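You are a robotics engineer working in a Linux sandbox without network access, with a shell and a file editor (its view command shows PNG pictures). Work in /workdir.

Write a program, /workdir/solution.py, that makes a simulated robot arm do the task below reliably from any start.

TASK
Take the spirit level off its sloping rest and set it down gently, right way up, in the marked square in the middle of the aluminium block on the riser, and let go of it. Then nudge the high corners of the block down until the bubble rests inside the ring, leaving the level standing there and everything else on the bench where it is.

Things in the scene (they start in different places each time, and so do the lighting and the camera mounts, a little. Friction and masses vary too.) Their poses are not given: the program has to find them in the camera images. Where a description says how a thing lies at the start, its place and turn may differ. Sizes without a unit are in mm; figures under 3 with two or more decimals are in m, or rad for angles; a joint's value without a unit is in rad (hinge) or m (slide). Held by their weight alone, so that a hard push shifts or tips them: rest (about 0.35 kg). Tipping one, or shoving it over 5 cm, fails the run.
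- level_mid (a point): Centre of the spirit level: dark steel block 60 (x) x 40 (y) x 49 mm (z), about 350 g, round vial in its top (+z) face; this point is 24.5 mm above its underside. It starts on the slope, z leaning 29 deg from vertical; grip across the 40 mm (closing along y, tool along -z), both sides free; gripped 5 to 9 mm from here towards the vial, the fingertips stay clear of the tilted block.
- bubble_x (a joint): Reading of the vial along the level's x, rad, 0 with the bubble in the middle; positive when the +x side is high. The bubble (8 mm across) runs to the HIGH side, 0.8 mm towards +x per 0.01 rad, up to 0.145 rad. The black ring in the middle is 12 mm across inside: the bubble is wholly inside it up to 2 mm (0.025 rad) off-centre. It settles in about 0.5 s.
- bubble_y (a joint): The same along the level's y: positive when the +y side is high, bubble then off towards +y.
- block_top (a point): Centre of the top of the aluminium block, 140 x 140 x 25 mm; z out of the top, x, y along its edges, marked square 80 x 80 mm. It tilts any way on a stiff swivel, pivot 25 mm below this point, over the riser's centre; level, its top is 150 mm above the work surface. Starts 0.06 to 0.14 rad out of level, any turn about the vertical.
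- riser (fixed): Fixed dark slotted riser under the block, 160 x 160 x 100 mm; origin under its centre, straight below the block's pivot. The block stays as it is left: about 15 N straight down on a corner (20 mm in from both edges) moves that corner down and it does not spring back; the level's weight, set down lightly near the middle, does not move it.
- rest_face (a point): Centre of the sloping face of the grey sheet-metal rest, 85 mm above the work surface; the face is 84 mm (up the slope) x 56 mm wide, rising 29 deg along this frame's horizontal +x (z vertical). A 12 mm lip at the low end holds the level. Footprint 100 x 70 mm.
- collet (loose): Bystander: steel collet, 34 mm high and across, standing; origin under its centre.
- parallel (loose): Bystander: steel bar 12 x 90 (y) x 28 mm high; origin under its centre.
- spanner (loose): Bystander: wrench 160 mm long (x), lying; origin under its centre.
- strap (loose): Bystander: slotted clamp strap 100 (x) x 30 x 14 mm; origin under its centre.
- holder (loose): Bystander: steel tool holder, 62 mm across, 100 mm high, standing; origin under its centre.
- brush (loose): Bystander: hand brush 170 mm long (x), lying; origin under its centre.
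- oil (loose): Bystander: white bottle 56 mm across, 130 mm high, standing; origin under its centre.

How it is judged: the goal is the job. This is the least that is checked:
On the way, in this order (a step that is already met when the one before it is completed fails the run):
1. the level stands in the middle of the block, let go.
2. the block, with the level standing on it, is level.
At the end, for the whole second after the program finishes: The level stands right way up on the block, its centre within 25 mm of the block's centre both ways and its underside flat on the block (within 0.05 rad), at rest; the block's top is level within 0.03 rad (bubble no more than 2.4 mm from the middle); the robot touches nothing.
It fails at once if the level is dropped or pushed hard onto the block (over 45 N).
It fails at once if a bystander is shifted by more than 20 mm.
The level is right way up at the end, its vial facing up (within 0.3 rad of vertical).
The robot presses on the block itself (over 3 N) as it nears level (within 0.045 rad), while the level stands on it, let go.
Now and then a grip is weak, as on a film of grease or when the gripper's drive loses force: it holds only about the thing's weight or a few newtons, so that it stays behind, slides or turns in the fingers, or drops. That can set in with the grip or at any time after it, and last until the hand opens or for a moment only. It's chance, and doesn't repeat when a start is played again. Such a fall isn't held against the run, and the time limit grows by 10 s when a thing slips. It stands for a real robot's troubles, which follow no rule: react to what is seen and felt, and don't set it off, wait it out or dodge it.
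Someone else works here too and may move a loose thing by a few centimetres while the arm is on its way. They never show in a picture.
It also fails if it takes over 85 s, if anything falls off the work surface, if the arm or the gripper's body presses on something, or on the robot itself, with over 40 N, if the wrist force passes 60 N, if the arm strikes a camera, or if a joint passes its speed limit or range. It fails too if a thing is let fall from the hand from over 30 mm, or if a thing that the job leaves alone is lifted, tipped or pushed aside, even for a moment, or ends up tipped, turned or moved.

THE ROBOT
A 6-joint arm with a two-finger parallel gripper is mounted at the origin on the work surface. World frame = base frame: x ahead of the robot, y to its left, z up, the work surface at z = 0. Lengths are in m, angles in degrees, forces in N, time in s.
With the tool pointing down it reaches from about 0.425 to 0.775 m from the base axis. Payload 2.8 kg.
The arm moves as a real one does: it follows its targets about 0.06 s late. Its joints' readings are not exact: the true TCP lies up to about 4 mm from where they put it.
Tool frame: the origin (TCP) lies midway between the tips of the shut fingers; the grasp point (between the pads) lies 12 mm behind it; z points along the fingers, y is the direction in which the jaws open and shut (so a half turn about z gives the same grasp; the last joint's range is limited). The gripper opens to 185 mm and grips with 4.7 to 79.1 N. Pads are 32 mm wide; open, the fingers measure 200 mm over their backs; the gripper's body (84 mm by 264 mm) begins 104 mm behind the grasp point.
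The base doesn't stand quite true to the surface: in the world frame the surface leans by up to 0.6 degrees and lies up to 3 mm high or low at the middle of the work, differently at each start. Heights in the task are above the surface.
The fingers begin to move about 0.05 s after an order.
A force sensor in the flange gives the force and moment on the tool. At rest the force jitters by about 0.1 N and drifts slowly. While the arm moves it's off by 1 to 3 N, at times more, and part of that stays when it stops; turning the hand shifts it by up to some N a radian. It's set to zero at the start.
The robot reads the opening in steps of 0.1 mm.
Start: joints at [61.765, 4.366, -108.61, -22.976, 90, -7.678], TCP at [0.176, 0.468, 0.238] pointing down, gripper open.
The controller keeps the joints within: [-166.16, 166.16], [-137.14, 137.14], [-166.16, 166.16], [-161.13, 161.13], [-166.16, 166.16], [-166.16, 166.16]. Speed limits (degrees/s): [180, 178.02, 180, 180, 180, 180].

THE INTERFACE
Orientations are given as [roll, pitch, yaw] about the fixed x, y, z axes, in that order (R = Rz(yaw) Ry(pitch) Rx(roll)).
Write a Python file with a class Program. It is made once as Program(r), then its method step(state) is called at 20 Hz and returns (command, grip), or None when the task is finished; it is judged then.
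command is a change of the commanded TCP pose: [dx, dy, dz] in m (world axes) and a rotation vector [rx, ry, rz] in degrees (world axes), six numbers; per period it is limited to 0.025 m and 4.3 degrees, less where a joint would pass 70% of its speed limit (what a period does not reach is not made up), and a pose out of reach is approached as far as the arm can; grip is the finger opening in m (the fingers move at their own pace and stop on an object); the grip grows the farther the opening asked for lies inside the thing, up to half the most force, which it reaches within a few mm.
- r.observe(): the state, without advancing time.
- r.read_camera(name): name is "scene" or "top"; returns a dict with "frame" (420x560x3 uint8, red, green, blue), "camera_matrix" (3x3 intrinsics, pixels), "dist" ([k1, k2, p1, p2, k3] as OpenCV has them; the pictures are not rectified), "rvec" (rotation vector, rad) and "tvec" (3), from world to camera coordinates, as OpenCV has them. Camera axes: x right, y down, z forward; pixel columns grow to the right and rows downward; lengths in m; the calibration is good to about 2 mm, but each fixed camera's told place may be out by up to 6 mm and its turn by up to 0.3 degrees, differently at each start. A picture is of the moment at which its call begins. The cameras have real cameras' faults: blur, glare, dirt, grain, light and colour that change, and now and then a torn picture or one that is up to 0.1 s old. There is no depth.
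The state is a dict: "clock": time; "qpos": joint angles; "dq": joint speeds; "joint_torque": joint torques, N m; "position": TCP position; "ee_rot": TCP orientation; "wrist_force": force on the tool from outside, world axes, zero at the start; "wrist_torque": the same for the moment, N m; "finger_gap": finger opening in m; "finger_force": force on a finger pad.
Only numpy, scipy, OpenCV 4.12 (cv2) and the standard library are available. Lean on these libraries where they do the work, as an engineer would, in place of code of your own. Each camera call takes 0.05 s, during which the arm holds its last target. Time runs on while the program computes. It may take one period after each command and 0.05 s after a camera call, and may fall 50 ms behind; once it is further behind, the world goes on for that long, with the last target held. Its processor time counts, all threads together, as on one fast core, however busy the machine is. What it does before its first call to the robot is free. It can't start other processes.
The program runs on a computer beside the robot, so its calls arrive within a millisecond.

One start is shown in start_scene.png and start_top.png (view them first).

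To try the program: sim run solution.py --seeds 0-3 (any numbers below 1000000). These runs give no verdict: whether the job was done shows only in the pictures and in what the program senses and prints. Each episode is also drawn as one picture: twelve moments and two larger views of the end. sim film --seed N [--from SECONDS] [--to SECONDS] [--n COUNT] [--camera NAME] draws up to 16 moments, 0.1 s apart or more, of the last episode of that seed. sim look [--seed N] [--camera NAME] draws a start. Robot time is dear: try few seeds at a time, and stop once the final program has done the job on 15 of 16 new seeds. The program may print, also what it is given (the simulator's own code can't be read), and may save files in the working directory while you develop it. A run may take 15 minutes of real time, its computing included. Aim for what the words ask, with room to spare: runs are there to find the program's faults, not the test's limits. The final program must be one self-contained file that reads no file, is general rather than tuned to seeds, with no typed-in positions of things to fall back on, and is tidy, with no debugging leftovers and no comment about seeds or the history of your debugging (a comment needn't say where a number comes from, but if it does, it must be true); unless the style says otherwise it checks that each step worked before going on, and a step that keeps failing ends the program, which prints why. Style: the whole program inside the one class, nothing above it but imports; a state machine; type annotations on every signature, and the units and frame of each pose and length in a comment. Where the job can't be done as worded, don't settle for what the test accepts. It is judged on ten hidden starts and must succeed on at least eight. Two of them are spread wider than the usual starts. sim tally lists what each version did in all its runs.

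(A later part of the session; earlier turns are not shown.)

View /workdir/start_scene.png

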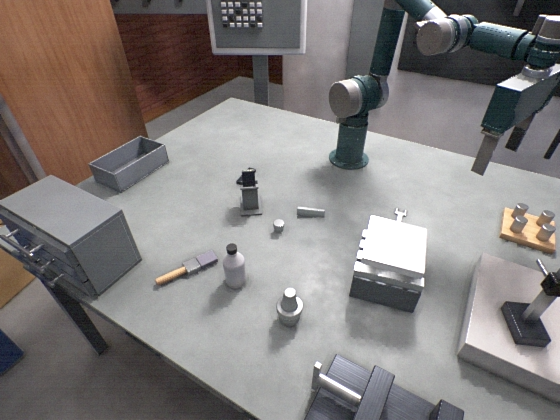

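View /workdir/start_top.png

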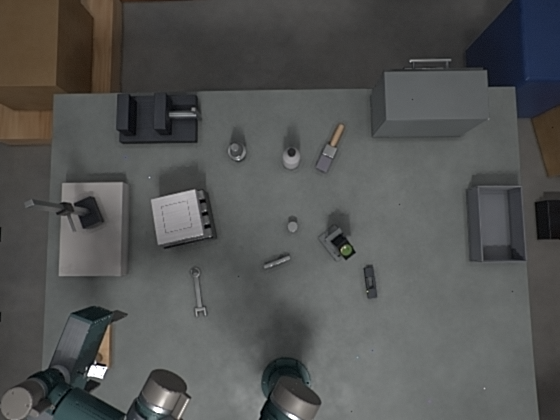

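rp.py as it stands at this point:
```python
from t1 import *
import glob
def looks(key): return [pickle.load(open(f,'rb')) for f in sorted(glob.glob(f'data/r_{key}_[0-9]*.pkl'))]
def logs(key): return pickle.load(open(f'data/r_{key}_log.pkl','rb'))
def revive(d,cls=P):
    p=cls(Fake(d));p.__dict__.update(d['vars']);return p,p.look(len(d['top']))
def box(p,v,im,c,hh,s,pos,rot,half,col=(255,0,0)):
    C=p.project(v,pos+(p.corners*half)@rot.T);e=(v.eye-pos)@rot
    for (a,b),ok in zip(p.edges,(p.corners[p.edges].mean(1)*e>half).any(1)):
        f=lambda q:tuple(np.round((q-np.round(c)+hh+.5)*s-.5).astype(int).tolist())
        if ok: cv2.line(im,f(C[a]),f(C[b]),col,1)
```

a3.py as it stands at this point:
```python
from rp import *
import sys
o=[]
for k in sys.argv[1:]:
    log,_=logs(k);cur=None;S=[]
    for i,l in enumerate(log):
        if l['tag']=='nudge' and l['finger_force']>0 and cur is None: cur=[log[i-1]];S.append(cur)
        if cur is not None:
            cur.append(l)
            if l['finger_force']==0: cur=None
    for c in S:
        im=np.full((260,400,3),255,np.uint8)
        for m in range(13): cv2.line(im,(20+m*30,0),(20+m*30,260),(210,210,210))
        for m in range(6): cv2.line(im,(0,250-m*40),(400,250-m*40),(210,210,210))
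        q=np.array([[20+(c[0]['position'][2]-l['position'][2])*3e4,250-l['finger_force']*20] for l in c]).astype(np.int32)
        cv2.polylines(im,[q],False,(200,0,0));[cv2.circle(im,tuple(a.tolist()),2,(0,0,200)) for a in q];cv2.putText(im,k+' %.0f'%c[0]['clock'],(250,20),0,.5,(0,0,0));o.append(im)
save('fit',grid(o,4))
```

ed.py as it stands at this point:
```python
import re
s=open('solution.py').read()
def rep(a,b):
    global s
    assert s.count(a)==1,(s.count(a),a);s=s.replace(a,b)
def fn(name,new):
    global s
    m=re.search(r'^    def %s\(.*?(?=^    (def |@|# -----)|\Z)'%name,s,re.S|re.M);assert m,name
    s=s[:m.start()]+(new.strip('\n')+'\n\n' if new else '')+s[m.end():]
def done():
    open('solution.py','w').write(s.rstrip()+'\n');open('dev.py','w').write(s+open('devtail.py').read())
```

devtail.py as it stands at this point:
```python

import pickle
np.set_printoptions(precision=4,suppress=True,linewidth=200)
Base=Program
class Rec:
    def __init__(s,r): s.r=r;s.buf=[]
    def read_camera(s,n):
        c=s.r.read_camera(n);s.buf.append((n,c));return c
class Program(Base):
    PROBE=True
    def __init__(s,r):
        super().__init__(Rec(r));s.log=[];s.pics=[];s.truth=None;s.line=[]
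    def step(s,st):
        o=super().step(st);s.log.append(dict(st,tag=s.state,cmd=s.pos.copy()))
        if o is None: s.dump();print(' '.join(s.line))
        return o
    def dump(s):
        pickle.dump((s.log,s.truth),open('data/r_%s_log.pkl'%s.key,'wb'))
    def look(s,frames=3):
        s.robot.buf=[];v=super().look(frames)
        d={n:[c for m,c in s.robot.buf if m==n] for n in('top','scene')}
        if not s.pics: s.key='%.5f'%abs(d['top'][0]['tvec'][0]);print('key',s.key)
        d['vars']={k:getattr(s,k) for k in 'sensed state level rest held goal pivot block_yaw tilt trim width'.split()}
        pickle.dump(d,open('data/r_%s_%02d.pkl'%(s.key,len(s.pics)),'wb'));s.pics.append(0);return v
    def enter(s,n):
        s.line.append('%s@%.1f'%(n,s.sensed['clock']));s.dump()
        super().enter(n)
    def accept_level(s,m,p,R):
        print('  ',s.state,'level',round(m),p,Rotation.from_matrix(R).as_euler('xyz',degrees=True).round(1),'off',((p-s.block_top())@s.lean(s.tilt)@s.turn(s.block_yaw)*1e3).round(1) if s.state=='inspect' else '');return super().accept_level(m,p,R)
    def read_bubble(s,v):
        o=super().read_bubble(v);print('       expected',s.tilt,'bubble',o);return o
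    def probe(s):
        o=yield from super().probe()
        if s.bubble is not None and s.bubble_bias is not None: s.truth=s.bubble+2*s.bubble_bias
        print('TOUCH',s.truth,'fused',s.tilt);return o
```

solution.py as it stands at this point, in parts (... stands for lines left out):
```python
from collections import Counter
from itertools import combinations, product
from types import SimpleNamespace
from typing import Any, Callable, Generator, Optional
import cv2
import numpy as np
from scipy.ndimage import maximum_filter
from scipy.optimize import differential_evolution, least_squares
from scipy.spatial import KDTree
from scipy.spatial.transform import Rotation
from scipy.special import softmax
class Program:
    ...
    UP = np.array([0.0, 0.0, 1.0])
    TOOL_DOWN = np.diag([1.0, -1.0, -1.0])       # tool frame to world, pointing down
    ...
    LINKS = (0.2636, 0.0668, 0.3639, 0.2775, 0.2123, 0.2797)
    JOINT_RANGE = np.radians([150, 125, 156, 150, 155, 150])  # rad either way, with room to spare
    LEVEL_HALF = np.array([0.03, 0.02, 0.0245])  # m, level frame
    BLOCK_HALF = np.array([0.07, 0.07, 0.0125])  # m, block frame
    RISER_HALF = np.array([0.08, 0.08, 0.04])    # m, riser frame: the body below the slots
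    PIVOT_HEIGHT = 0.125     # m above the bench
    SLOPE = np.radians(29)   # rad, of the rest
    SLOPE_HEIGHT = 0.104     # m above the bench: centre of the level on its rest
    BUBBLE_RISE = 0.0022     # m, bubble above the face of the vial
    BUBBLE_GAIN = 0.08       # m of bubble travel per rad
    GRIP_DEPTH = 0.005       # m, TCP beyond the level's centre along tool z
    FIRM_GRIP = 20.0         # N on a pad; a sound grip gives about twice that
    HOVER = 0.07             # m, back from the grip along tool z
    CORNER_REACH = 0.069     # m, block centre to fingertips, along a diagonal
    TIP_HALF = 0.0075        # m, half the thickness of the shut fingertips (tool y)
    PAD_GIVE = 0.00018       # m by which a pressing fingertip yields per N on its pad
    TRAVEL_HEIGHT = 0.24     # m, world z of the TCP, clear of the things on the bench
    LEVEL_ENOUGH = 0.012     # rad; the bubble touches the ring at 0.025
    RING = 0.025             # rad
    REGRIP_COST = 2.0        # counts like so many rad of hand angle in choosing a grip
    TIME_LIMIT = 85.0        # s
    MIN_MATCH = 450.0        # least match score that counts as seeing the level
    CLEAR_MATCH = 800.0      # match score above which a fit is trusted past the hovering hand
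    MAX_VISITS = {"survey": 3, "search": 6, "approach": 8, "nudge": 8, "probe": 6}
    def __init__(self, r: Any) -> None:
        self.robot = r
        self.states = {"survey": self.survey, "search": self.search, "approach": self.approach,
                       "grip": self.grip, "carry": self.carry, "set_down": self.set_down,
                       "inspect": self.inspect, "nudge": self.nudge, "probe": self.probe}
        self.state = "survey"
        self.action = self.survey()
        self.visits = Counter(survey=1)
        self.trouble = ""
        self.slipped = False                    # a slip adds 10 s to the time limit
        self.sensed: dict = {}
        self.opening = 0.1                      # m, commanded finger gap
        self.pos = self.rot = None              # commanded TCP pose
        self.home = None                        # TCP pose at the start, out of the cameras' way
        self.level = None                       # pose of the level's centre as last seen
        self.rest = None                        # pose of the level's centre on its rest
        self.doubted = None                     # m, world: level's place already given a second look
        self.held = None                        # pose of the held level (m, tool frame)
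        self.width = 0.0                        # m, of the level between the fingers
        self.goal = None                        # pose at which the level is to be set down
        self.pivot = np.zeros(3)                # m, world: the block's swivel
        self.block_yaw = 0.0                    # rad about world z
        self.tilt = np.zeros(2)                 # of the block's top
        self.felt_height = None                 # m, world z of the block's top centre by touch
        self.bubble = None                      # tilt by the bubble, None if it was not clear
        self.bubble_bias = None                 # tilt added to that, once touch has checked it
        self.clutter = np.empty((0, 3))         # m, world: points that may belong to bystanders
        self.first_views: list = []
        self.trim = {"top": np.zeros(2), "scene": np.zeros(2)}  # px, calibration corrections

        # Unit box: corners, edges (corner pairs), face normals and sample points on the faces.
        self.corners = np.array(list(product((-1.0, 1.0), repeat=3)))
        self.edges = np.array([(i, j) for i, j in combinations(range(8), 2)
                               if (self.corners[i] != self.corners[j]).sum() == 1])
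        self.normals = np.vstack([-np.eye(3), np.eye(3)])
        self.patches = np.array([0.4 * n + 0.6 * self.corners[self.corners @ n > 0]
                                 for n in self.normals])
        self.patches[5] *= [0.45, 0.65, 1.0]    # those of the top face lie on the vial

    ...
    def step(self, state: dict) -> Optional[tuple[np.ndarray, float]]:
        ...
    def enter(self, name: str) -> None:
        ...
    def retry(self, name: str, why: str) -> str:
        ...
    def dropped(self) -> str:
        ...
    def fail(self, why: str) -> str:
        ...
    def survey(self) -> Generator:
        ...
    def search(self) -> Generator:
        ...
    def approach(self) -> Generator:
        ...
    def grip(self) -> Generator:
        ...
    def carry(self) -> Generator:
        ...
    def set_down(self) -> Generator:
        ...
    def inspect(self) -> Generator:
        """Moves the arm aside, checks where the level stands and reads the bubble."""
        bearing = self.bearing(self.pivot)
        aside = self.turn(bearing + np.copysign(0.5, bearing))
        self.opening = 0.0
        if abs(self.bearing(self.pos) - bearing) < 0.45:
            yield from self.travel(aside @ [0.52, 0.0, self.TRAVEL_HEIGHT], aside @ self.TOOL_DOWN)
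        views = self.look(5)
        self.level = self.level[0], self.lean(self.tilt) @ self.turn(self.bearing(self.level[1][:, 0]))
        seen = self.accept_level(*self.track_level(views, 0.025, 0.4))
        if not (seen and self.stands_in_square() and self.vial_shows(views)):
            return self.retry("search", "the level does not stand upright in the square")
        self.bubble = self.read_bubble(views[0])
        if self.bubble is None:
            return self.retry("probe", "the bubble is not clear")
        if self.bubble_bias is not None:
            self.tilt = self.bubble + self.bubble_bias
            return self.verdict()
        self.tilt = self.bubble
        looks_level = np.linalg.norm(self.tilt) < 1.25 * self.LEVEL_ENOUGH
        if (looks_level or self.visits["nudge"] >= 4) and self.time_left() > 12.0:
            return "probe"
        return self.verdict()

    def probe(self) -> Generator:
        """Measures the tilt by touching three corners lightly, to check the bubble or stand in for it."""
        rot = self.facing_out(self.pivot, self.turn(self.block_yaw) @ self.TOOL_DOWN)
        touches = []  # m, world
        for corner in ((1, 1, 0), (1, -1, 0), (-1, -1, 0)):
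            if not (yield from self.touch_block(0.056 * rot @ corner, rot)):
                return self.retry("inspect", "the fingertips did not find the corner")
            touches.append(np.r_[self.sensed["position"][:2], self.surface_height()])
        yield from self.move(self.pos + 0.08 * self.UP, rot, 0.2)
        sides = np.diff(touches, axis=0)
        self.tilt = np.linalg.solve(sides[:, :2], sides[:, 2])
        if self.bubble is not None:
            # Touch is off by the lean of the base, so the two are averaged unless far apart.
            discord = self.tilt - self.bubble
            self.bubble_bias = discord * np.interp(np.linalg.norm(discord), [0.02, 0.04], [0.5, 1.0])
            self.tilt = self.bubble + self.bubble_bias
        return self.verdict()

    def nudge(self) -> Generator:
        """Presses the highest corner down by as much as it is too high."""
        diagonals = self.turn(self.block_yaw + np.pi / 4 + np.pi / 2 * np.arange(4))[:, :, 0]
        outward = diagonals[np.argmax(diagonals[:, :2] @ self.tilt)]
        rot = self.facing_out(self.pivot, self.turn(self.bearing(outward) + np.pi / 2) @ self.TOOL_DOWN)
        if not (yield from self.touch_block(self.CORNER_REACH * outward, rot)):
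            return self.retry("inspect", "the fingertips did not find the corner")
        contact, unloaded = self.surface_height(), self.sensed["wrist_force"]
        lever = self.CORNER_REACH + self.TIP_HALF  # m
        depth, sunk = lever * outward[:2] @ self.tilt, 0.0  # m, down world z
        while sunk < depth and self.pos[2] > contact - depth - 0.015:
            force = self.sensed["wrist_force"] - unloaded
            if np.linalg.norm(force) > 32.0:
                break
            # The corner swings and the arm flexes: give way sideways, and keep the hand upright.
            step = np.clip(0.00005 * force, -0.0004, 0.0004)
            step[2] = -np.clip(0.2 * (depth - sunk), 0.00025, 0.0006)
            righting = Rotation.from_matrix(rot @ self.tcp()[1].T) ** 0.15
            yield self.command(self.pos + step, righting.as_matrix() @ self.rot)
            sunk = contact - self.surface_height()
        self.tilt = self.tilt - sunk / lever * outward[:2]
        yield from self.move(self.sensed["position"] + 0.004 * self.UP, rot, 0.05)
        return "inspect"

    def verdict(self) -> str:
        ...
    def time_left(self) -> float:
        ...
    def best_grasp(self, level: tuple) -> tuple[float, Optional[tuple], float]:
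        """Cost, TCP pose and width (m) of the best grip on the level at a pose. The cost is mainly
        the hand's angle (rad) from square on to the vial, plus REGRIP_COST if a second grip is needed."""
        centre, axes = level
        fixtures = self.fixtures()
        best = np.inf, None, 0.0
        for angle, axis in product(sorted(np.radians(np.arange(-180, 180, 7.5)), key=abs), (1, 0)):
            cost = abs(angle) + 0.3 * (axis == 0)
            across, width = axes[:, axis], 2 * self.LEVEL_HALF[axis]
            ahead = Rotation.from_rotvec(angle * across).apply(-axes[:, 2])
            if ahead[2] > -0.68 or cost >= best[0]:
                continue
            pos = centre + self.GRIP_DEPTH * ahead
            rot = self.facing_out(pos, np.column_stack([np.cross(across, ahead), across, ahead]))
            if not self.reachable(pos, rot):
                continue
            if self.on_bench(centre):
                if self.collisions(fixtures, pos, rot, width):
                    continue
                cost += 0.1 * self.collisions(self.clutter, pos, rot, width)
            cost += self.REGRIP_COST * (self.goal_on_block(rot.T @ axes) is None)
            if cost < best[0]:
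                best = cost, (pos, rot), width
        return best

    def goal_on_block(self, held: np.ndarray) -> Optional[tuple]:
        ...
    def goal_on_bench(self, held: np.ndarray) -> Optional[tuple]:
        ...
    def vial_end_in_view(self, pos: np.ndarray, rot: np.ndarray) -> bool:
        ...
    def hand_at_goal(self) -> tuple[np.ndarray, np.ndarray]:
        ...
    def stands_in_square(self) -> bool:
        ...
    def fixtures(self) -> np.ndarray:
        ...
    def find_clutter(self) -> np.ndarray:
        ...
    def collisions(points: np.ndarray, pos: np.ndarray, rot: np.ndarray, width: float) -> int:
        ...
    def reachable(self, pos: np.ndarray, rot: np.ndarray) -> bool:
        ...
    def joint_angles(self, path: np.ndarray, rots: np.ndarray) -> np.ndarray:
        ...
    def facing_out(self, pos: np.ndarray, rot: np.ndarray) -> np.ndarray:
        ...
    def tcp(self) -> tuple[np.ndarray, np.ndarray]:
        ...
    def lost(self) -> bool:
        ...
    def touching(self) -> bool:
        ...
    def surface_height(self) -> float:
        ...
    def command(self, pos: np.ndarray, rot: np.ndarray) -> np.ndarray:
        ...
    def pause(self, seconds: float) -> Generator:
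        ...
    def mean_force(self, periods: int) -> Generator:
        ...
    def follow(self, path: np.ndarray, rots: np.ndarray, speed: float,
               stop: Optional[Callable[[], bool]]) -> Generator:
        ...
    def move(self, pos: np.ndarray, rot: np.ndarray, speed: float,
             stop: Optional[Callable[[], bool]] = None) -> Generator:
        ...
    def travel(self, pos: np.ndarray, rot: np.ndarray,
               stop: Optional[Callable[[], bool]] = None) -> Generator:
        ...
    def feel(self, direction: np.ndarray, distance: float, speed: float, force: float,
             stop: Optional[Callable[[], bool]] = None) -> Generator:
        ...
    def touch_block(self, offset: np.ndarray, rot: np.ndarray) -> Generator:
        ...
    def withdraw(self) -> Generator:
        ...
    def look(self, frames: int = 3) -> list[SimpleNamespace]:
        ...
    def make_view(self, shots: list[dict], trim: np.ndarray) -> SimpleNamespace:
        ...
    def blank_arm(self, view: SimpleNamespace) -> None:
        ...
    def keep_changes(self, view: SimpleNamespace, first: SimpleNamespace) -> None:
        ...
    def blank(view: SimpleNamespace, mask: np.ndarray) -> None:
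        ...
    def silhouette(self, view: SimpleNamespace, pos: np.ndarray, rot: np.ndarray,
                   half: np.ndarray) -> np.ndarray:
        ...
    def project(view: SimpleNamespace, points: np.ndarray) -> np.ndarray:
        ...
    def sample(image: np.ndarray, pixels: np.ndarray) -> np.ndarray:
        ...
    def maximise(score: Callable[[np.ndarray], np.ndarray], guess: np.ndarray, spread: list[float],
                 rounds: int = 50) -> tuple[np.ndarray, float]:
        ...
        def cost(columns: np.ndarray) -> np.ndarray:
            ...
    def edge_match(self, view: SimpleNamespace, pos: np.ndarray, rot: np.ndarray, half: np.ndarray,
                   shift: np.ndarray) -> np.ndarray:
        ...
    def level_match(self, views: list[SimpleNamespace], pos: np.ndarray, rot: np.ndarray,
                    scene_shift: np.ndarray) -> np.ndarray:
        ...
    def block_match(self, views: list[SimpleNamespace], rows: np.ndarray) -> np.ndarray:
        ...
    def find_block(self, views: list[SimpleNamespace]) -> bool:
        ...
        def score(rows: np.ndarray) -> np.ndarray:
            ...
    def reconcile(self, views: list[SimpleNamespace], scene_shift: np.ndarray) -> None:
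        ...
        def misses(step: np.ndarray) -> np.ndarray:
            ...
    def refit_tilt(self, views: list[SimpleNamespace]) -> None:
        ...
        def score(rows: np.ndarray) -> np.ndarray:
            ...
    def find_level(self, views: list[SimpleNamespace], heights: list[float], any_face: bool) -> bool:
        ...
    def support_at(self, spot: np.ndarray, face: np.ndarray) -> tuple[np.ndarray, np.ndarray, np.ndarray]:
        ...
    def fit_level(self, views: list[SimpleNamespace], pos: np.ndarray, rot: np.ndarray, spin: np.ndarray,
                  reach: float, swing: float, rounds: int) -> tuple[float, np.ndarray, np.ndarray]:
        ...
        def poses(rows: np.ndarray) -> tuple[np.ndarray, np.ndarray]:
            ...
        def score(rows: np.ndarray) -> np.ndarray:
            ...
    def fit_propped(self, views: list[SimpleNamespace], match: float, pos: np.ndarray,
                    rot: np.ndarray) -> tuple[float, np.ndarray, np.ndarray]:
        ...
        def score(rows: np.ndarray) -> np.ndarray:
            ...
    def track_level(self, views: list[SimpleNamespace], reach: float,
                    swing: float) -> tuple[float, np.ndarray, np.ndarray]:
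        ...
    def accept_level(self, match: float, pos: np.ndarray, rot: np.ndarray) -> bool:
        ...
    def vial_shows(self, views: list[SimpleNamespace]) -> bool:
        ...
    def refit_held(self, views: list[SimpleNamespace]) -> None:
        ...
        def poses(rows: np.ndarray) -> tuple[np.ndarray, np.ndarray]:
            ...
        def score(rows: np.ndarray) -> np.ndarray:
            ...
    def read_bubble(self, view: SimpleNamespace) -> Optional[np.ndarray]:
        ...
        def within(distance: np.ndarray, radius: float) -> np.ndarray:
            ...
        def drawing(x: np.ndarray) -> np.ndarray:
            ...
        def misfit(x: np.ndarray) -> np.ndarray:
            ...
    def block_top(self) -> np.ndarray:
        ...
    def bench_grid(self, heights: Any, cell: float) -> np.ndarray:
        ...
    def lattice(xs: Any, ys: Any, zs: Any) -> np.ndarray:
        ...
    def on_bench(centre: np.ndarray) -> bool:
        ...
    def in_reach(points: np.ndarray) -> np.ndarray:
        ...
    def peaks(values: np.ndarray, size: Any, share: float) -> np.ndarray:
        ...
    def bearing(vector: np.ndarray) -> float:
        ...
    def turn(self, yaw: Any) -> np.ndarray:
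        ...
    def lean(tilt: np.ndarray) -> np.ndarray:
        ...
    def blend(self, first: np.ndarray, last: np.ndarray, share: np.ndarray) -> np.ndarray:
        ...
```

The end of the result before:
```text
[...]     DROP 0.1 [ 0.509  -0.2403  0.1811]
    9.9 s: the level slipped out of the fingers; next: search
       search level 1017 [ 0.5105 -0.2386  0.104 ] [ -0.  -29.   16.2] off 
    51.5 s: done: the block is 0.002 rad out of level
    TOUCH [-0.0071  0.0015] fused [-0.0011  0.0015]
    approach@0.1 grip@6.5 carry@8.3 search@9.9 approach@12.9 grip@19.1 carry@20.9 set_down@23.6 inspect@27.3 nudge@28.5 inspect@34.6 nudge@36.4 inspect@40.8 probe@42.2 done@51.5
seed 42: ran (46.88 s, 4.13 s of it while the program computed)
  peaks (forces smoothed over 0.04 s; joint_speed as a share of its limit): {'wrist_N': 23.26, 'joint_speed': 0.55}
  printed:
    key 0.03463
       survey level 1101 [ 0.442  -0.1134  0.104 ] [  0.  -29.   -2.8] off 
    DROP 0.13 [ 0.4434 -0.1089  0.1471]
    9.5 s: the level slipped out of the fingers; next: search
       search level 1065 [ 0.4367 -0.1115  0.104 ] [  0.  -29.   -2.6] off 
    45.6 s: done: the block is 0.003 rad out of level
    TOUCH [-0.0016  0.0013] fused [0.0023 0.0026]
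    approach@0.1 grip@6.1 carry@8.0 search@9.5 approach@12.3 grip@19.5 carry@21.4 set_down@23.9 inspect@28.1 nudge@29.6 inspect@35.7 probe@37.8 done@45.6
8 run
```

```bash
cd /workdir; cat > a9.py <<'E'
from rp import *
o=[]
for d in looks('0.03563'):
    if d['vars']['state']=='inspect':
        p,V=revive(d);p.accept_level(*p.track_level(V,.025,.4));print(p.tilt,p.read_bubble(V[0]),p.read_bubble(V[1]),p.level[0],p.block_yaw)
        for v in V: o.append(crop(v.rgb,p.project(v,p.level[0]+[0,0,.0245]),13,10))
d=looks('0.00284')[-1];p,V=revive(d)
for v in V: o.append(cv2.resize(crop(v.rgb,p.project(v,p.level[0]),55,3),(270,270)))
print((p.level[0]-p.pivot)@p.turn(p.block_yaw),p.turn(p.block_yaw).T@p.level[1])
save('b1',grid(o,6))
E
python3 a9.py; python3 a3.py 0.03563
```

View /workdir/pics/b1.png

View /workdir/pics/fit.png

```text
[0.032 0.066] [-0.007  0.117] [-0.01   0.114] [0.487 0.185 0.174] 0.9653654849233535
[0.013 0.002] [ 0.023 -0.004] [0.016 0.005] [0.486 0.195 0.174] 0.9653654849233535
[-0.   -0.01] [-0.009 -0.007] [-0.018 -0.008] [0.487 0.193 0.174] 0.9653654849233535
[ 0.001 -0.003] [-0.    -0.002] [0.005 0.003] [0.487 0.193 0.174] 0.9653654849233535
[0.001 0.001] [0.03  0.001] [0.027 0.   ] [0.485 0.193 0.174] 0.9653654849233535
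[-0.002 -0.002] [-0.004 -0.004] [-0.003  0.003] [0.487 0.193 0.174] 0.9653654849233535
[ 0.001 -0.001] [ 0.027 -0.002] [0.019 0.003] [0.485 0.193 0.174] 0.9653654849233535
[-0.    -0.004] [-0.005 -0.002] [-0.002  0.001] [0.487 0.193 0.174] 0.9653654849233535
[0.001 0.001] [0.028 0.001] [0.02  0.004] [0.485 0.193 0.174] 0.9653654849233535
[ 0.093  0.154 -0.105] [[ 0.66  -0.    -0.751]
 [ 0.751  0.     0.66 ]
 [ 0.    -1.     0.   ]]
```

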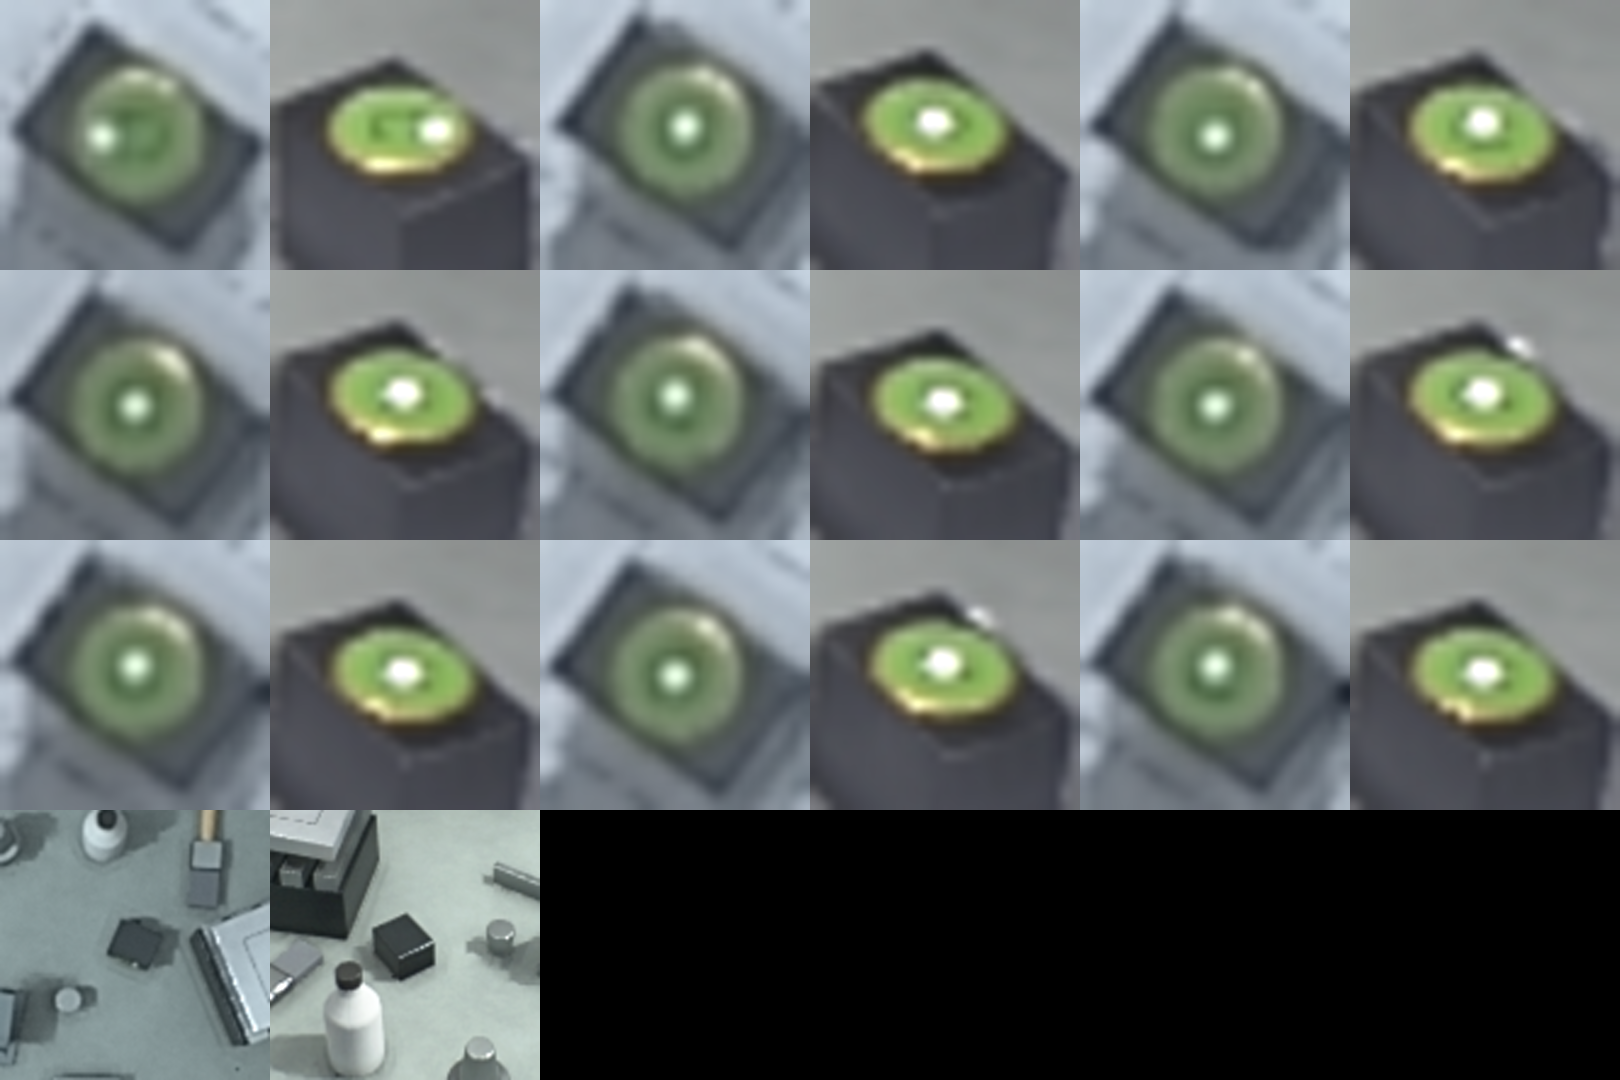

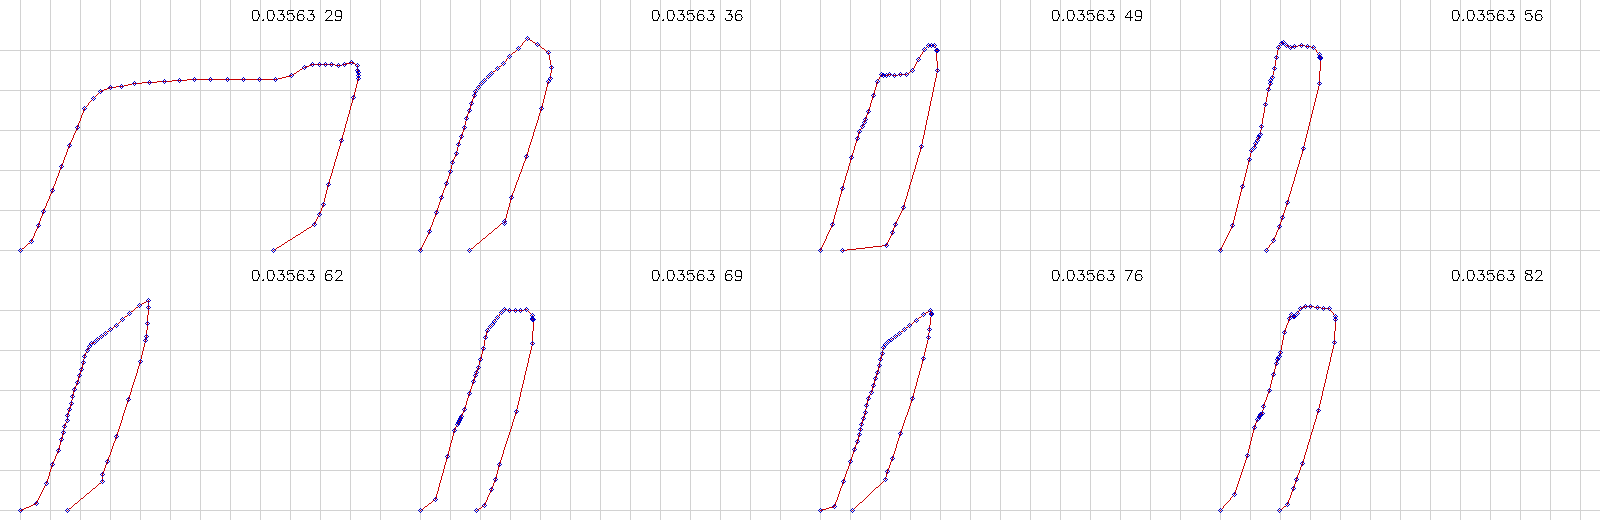

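```bash
cd /workdir; cat > a10.py <<'E'
from rp import *
from multiprocessing import Pool
cv2.setNumThreads(0)
def one(f):
    k=f.split('_')[1];log,_=logs(k);T=[]
    for a,l in zip(log,log[1:]):
        if l['tag']=='probe' and l['finger_force']>.5>=a['finger_force'] and (not T or np.linalg.norm(T[-1][:2]-l['position'][:2])>.02): T.append(l['position']+[0,0,.00018*l['finger_force']]);t=l['clock']
    if len(T)<3: return
    s=np.diff(T[:3],axis=0);g=np.linalg.solve(s[:,:2],s[:,2])
    d=[d for d in looks(k) if d['vars']['state']=='inspect' and d['vars']['sensed']['clock']<t and any(l['clock']==d['vars']['sensed']['clock'] for l in log)][-1]
    p,V=revive(d);p.accept_level(*p.track_level(V,.025,.4));b=[p.read_bubble(v) for v in V]
    return np.r_[float(k)*100,p.pivot[:2],g,*[x if x is not None else [np.nan]*2 for x in b]]
R=np.array([r for r in Pool(4).map(one,sorted(glob.glob('data/r_*_log.pkl'))) if r is not None])*1e3
np.set_printoptions(precision=0);print(R);np.set_printoptions(precision=1)
for n,D in(('top-touch',R[:,5:7]-R[:,3:5]),('scene-touch',R[:,7:]-R[:,3:5]),('top-scene',R[:,5:7]-R[:,7:])): print(n,np.nanmean(D,0),np.nanstd(D,0),np.nanmax(np.linalg.norm(D,axis=1)))
E
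OMP_NUM_THREADS=1 python3 a10.py
```

```text
[[  62.  462. -105.  -13.   -4.   -3.   -4.    7.   15.]
 [ 102.  617. -112.   -1.   -5.   12.    4.    7.    8.]
 [ 134.  618.   90.  -25.    5.  -22.   10.  -29.   15.]
 [ 148.  461. -305.  -12.    1.    3.   10.  -17.  -22.]
 [ 152.  533. -210.   -4.   11.   -3.    6.  -13.    8.]
 [ 294.  440. -263.   -7.   15.    2.   12.  -25.   27.]
 [ 361.  616.  118.   -7.    2.    6.   -2.   -8.    5.]
 [ 403.  607. -197.    6.   10.   12.   -1.   -1.   -7.]
 [ 580.  419.   49.  -16.    2.   -1.   -1.    4.   -3.]
 [ 672.  538. -134.    4.  -11.    4.   -5.    8.   23.]
 [ 767.  566.  195.  -19.    6.  -11.   -1.  -21.   -3.]
 [ 923.  493. -228.   12.    3.   12.    1.   36.   85.]
 [ 969.  592. -326.    9.    2.   11.   -9.  -16.    5.]
 [1068.  456.  204.   -8.   -8.   -6.   -5.   -2.   -7.]
 [1170.  591.  -72.    4.   -7.    9.   -3.    6.   -4.]
 [1257.  437. -132.   -4.    3.    2.    2.   nan   nan]
 [1328.  585. -247.    3.    9.   -6.   26.    0.   47.]
 [1348.  419.  -94.    4.    4.    9.   10.   nan   nan]
 [1402.  424.  315.    4.   -1.    8.    5.    1.   -6.]
 [1433.  592. -222.   11.   11.   13.   -6.   -0.   -9.]
 [1553.  589.  287.  -11.   -1.    3.    8.  -19.   -2.]
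 [1685.  516.  -49.   -6.    8.    3.   10.   nan   nan]
 [1713.  529.  262.    8.    2.   12.   -2.    5.   -2.]
 [1943.  568.  219.    8.    9.   11.   10.    6.    1.]
 [2011.  501. -293.    5.   12.   -2.    9.    3.   20.]
 [2068.  407.  229.    3.   -0.    8.    3.  123.   75.]
 [2240.  508.  336.    6.   -3.   12.   -5.   23.  -11.]
 [2514.  649. -189.    9.    1.   -0.   -8.   39.   17.]
 [2604.  480. -356.   -3.   -8.    2.  -10.   28.    1.]
 [2624.  470.  245.   14.    2.   10.    7.   31.   -2.]
 [2795.  583.  254.   -1.    9.    5.    6.   nan   nan]
 [2840.  593.   97.   -5.   -1.   16.   -5.   16.    6.]
 [2848.  484. -279.   -8.   14.    6.    0.  -21.    7.]
 [3463.  480.   72.   -2.    1.    2.    3.  -11.  -17.]
 [3563.  488.  189.  -32.   -7.   -9.   -7.  -18.   -8.]
 [3928.  598.   81.    3.    6.   16.    1.    6.  -10.]]
top-touch [ 5.8 -0.6] [7.2 7. ] 22.790272991866264
scene-touch [6.6 5.7] [24.5 23.4] 141.32718628941402
top-scene [-0.8 -6.6] [25.8 22.4] 135.68407721448762
```

```bash
cd /workdir; cat > e6.py <<'E'
from ed import *
rep('[0.02, 0.04], [0.5, 1.0]','[0.03, 0.05], [0.4, 1.0]')
rep('so the two are averaged unless far apart','so it overrules the bubble only if they are far apart')
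rep('''        depth, sunk = lever * outward[:2] @ self.tilt, 0.0  # m, down world z
        while sunk < depth and''','''        depth, sunk, rate = lever * outward[:2] @ self.tilt, 0.0, 0.0  # m, m, m per period; down world z
        if outward @ self.last_corner < -0.5:
            depth *= 0.7  # the last nudge overshot
        self.last_corner = outward
        while sunk + self.LAG * rate < depth and''')
rep('''            sunk = contact - self.surface_height()
''','''            rate = contact - self.surface_height() - sunk
            sunk += rate
''')
rep('''    TRAVEL_HEIGHT =''','''    LAG = 1.5                # periods for which the arm runs on when its target stops
    TRAVEL_HEIGHT =''')
rep('''        self.bubble = None ''','''        self.last_corner = np.zeros(3)          # world direction of the corner last nudged
        self.bubble = None ''')
rep('LEVEL_ENOUGH = 0.012 ','LEVEL_ENOUGH = 0.01  ')
rep('1.25 * self.LEVEL_ENOUGH','1.5 * self.LEVEL_ENOUGH')
rep('''key=abs), (1, 0)):
            cost = abs(angle) + 0.3 * (axis == 0)
''','''key=abs), (1, 0, 2)):
''')
rep('''.apply(-axes[:, 2])
''','''.apply(-axes[:, 0 if axis == 2 else 2])
            cost = (abs(angle) + 0.3, abs(angle), 4.0 + ahead[2])[axis]  # a pad on the vial is a last resort
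''')
done()
E
python3 e6.py; sed -i 's/s.bubble+2\*s.bubble_bias/s.bubble+2.5*s.bubble_bias/' devtail.py dev.py; cat dev.py droptail.py > drop.py
cat dev.py > blind.py; cat >> blind.py <<'E'

Dev=Program
class Program(Dev):
    def read_bubble(s,v):
        super().read_bubble(v);return None
    def survey(s):
        o=yield from super().survey()
        a=int(s.key[-3:]);s.rest=s.level=s.level[0]+(.035 if a%2 else .008)*(np.array([np.cos(a),np.sin(a),0]) if a%2 else s.level[1][:,1]),s.level[1];print('offset',a%2);return o
E
sim run drop.py --seeds 36,40 | grep -v -e 'inspect level' -e Gimbal  -e 'if not'; sim run blind.py --seeds 13,14,24 | grep -v drawn
```

```text
seed 36: ran (73.25 s, 5.0 s of it while the program computed)
  peaks (forces smoothed over 0.04 s; joint_speed as a share of its limit): {'wrist_N': 23.22, 'joint_speed': 0.54}
  printed:
    key 0.03563
       survey level 1160 [ 0.5174 -0.1475  0.104 ] [  0.  -29.   10.8] off 
    DROP 0.93 [0.5026 0.1463 0.24  ]
    10.5 s: the level slipped out of the fingers; next: search
       search level 1442 [0.493  0.167  0.1733] [ 0.6 -4.2 56. ] off 
           expected [0.032  0.0663] bubble [-0.0044  0.1179]
           expected [0.0162 0.0051] bubble [0.0225 0.003 ]
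           expected [ 0.004  -0.0004] bubble [-0.0021 -0.0105]
    TOUCH [-0.0231 -0.0053] fused [-0.0105 -0.0084]
           expected [-0.0035 -0.0071] bubble [-0.0056  0.0006]
           expected [-0.0028  0.0047] bubble [0.0074 0.0103]
           expected [0.0008 0.0023] bubble [ 0.023 -0.012]
           expected [ 0.0045 -0.0118] bubble [ 0.0043 -0.0015]
    71.2 s: done: the block is 0.004 rad out of level
    approach@0.1 grip@6.3 carry@8.1 search@10.5 approach@12.1 grip@17.7 carry@19.5 set_down@20.7 inspect@24.8 nudge@25.9 inspect@31.6 nudge@32.9 inspect@38.0 probe@39.6 nudge@47.2 inspect@50.8 nudge@52.3 inspect@57.0 nudge@58.5 inspect@63.1 nudge@64.5 inspect@69.5 done@71.2
seed 40: ran (103.62 s, 11.12 s of it while the program computed)
  peaks (forces smoothed over 0.04 s; joint_speed as a share of its limit): {'wrist_N': 16.85, 'joint_speed': 0.55}
  printed:
    key 0.00284
       survey level 1434 [0.486 0.126 0.104] [  0.  -29.   -9.4] off 
    DROP 0.51 [ 0.5545 -0.0116  0.24  ]
    10.1 s: the level slipped out of the fingers; next: search
       search level 1194 [ 0.5973 -0.0502  0.0245] [180.    0.   85.3] off 
    23.1 s: the grip is weak; next: approach
    36.0 s: the level was put on the bench for a better grip; next: search
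       search level 1384 [0.5588 0.3371 0.0245] [180.    0.  179.3] off 
    54.3 s: the level was put on the bench for a better grip; next: search
       search level 926 [0.3821 0.1947 0.03  ] [134.8 -90.    0. ] off 
    73.4 s: the level was put on the bench for a better grip; next: search
       search level 1223 [0.5769 0.2967 0.03  ] [-133.9   90.     0. ] off 
           expected [-0.0553 -0.111 ] bubble [-0.0406 -0.1115]
           expected [ 0.0062 -0.0046] bubble [ 0.0196 -0.0124]
    101.4 s: done: the block is 0.023 rad out of level
    approach@0.1 grip@5.8 carry@7.8 search@10.1 approach@13.0 grip@19.4 carry@20.7 approach@23.1 grip@26.5 carry@28.1 set_down@31.6 search@36.0 approach@38.1 grip@45.1 carry@46.8 set_down@50.8 search@54.3 approach@56.5 grip@63.2 carry@65.0 set_down@69.2 search@73.4 approach@75.6 grip@82.0 carry@83.4 set_down@87.4 inspect@91.8 nudge@94.6 inspect@100.1 done@101.4
seed 36 drawn, picture: /workdir/pics/film_56_36.png
seed 40 drawn, picture: /workdir/pics/film_56_40.png
2 run
seed 13: ran (42.47 s, 2.02 s of it while the program computed)
  peaks (forces smoothed over 0.04 s; joint_speed as a share of its limit): {'wrist_N': 18.55, 'joint_speed': 0.51}
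  printed:
    key 0.01685
       survey level 1458 [0.5734 0.2994 0.104 ] [  0.  -29.   -2.3] off 
    offset 1
    3.7 s: the level has been moved; next: approach
       inspect level 1401 [ 0.5139 -0.0474  0.1745] [1.2 1.6 3.9] off [-3.5  2.6 24.4]
           expected [-0.0292  0.0182] bubble [0.0624 0.004 ]
    16.8 s: the bubble is not clear; next: probe
    TOUCH None fused [ 0.0536 -0.0029]
       inspect level 1389 [ 0.5186 -0.0474  0.1745] [ 1.  -1.6  4.4] off [ 4.   2.2 24.3]
           expected [0.0272 0.0199] bubble [0.0058 0.0068]
    33.9 s: the bubble is not clear; next: probe
    41.2 s: done: the block is 0.002 rad out of level
    TOUCH None fused [-0.0023  0.0005]
    approach@0.1 approach@3.7 grip@7.1 carry@9.0 set_down@11.3 inspect@15.5 probe@16.8 nudge@29.6 inspect@32.0 probe@33.9 done@41.2
seed 14: ran (43.67 s, 1.82 s of it while the program computed)
  peaks (forces smoothed over 0.04 s; joint_speed as a share of its limit): {'wrist_N': 22.41, 'joint_speed': 0.54}
  printed:
    key 0.01170
       survey level 1353 [0.4902 0.2243 0.104 ] [  0.  -29.   21.2] off 
    offset 0
       inspect level 1698 [ 0.5914 -0.0585  0.1743] [ -4.4  -3.5 -49.4] off [ 5.4  6.8 25.3]
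           expected [-0.0184 -0.096 ] bubble [-0.0432 -0.0946]
    15.4 s: the bubble is not clear; next: probe
    TOUCH None fused [-0.0442 -0.0954]
       inspect level 1564 [ 0.588  -0.0618  0.1743] [ -1.6   1.4 -48. ] off [ 3.1 10.7 24.1]
           expected [-0.0365  0.0001] bubble [0.0091 0.013 ]
    33.5 s: the bubble is not clear; next: probe
    42.4 s: done: the block is 0.007 rad out of level
    TOUCH None fused [0.0012 0.0066]
    approach@0.1 grip@5.4 carry@7.1 set_down@9.7 inspect@14.2 probe@15.4 nudge@27.9 inspect@32.2 probe@33.5 done@42.4
seed 24: ran (57.98 s, 2.08 s of it while the program computed)
  peaks (forces smoothed over 0.04 s; joint_speed as a share of its limit): {'wrist_N': 20.35, 'joint_speed': 0.54}
  printed:
    key 0.00923
       survey level 1295 [0.4391 0.288  0.104 ] [  0. -29.  13.] off 
    offset 1
    3.4 s: the level has been moved; next: approach
       inspect level 1367 [ 0.4893 -0.2313  0.1738] [ 7.3 -6.2  2.1] off [ 1.2  3.1 24. ]
           expected [0.1048 0.1312] bubble [0.0754 0.1185]
    17.4 s: the bubble is not clear; next: probe
    TOUCH None fused [0.076  0.1184]
       inspect level 1374 [ 0.4919 -0.2264  0.1738] [1.1 0.8 2.5] off [-2.2  2.6 23.7]
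           expected [-0.0155  0.0194] bubble [0.0146 0.0025]
    35.2 s: the bubble is not clear; next: probe
    TOUCH None fused [0.0192 0.0125]
       inspect level 1376 [ 0.4926 -0.2256  0.1738] [-0.1 -0.3  2.9] off [-0.4  2.3 23.8]
           expected [ 0.0058 -0.002 ] bubble [ 0.0038 -0.0136]
    48.5 s: the bubble is not clear; next: probe
    56.7 s: done: the block is 0.007 rad out of level
    TOUCH None fused [ 0.0051 -0.0041]
    approach@0.1 approach@3.4 grip@6.9 carry@8.8 set_down@11.6 inspect@15.9 probe@17.4 nudge@29.7 inspect@33.7 probe@35.2 nudge@43.8 inspect@47.0 probe@48.5 done@56.7
3 run
```

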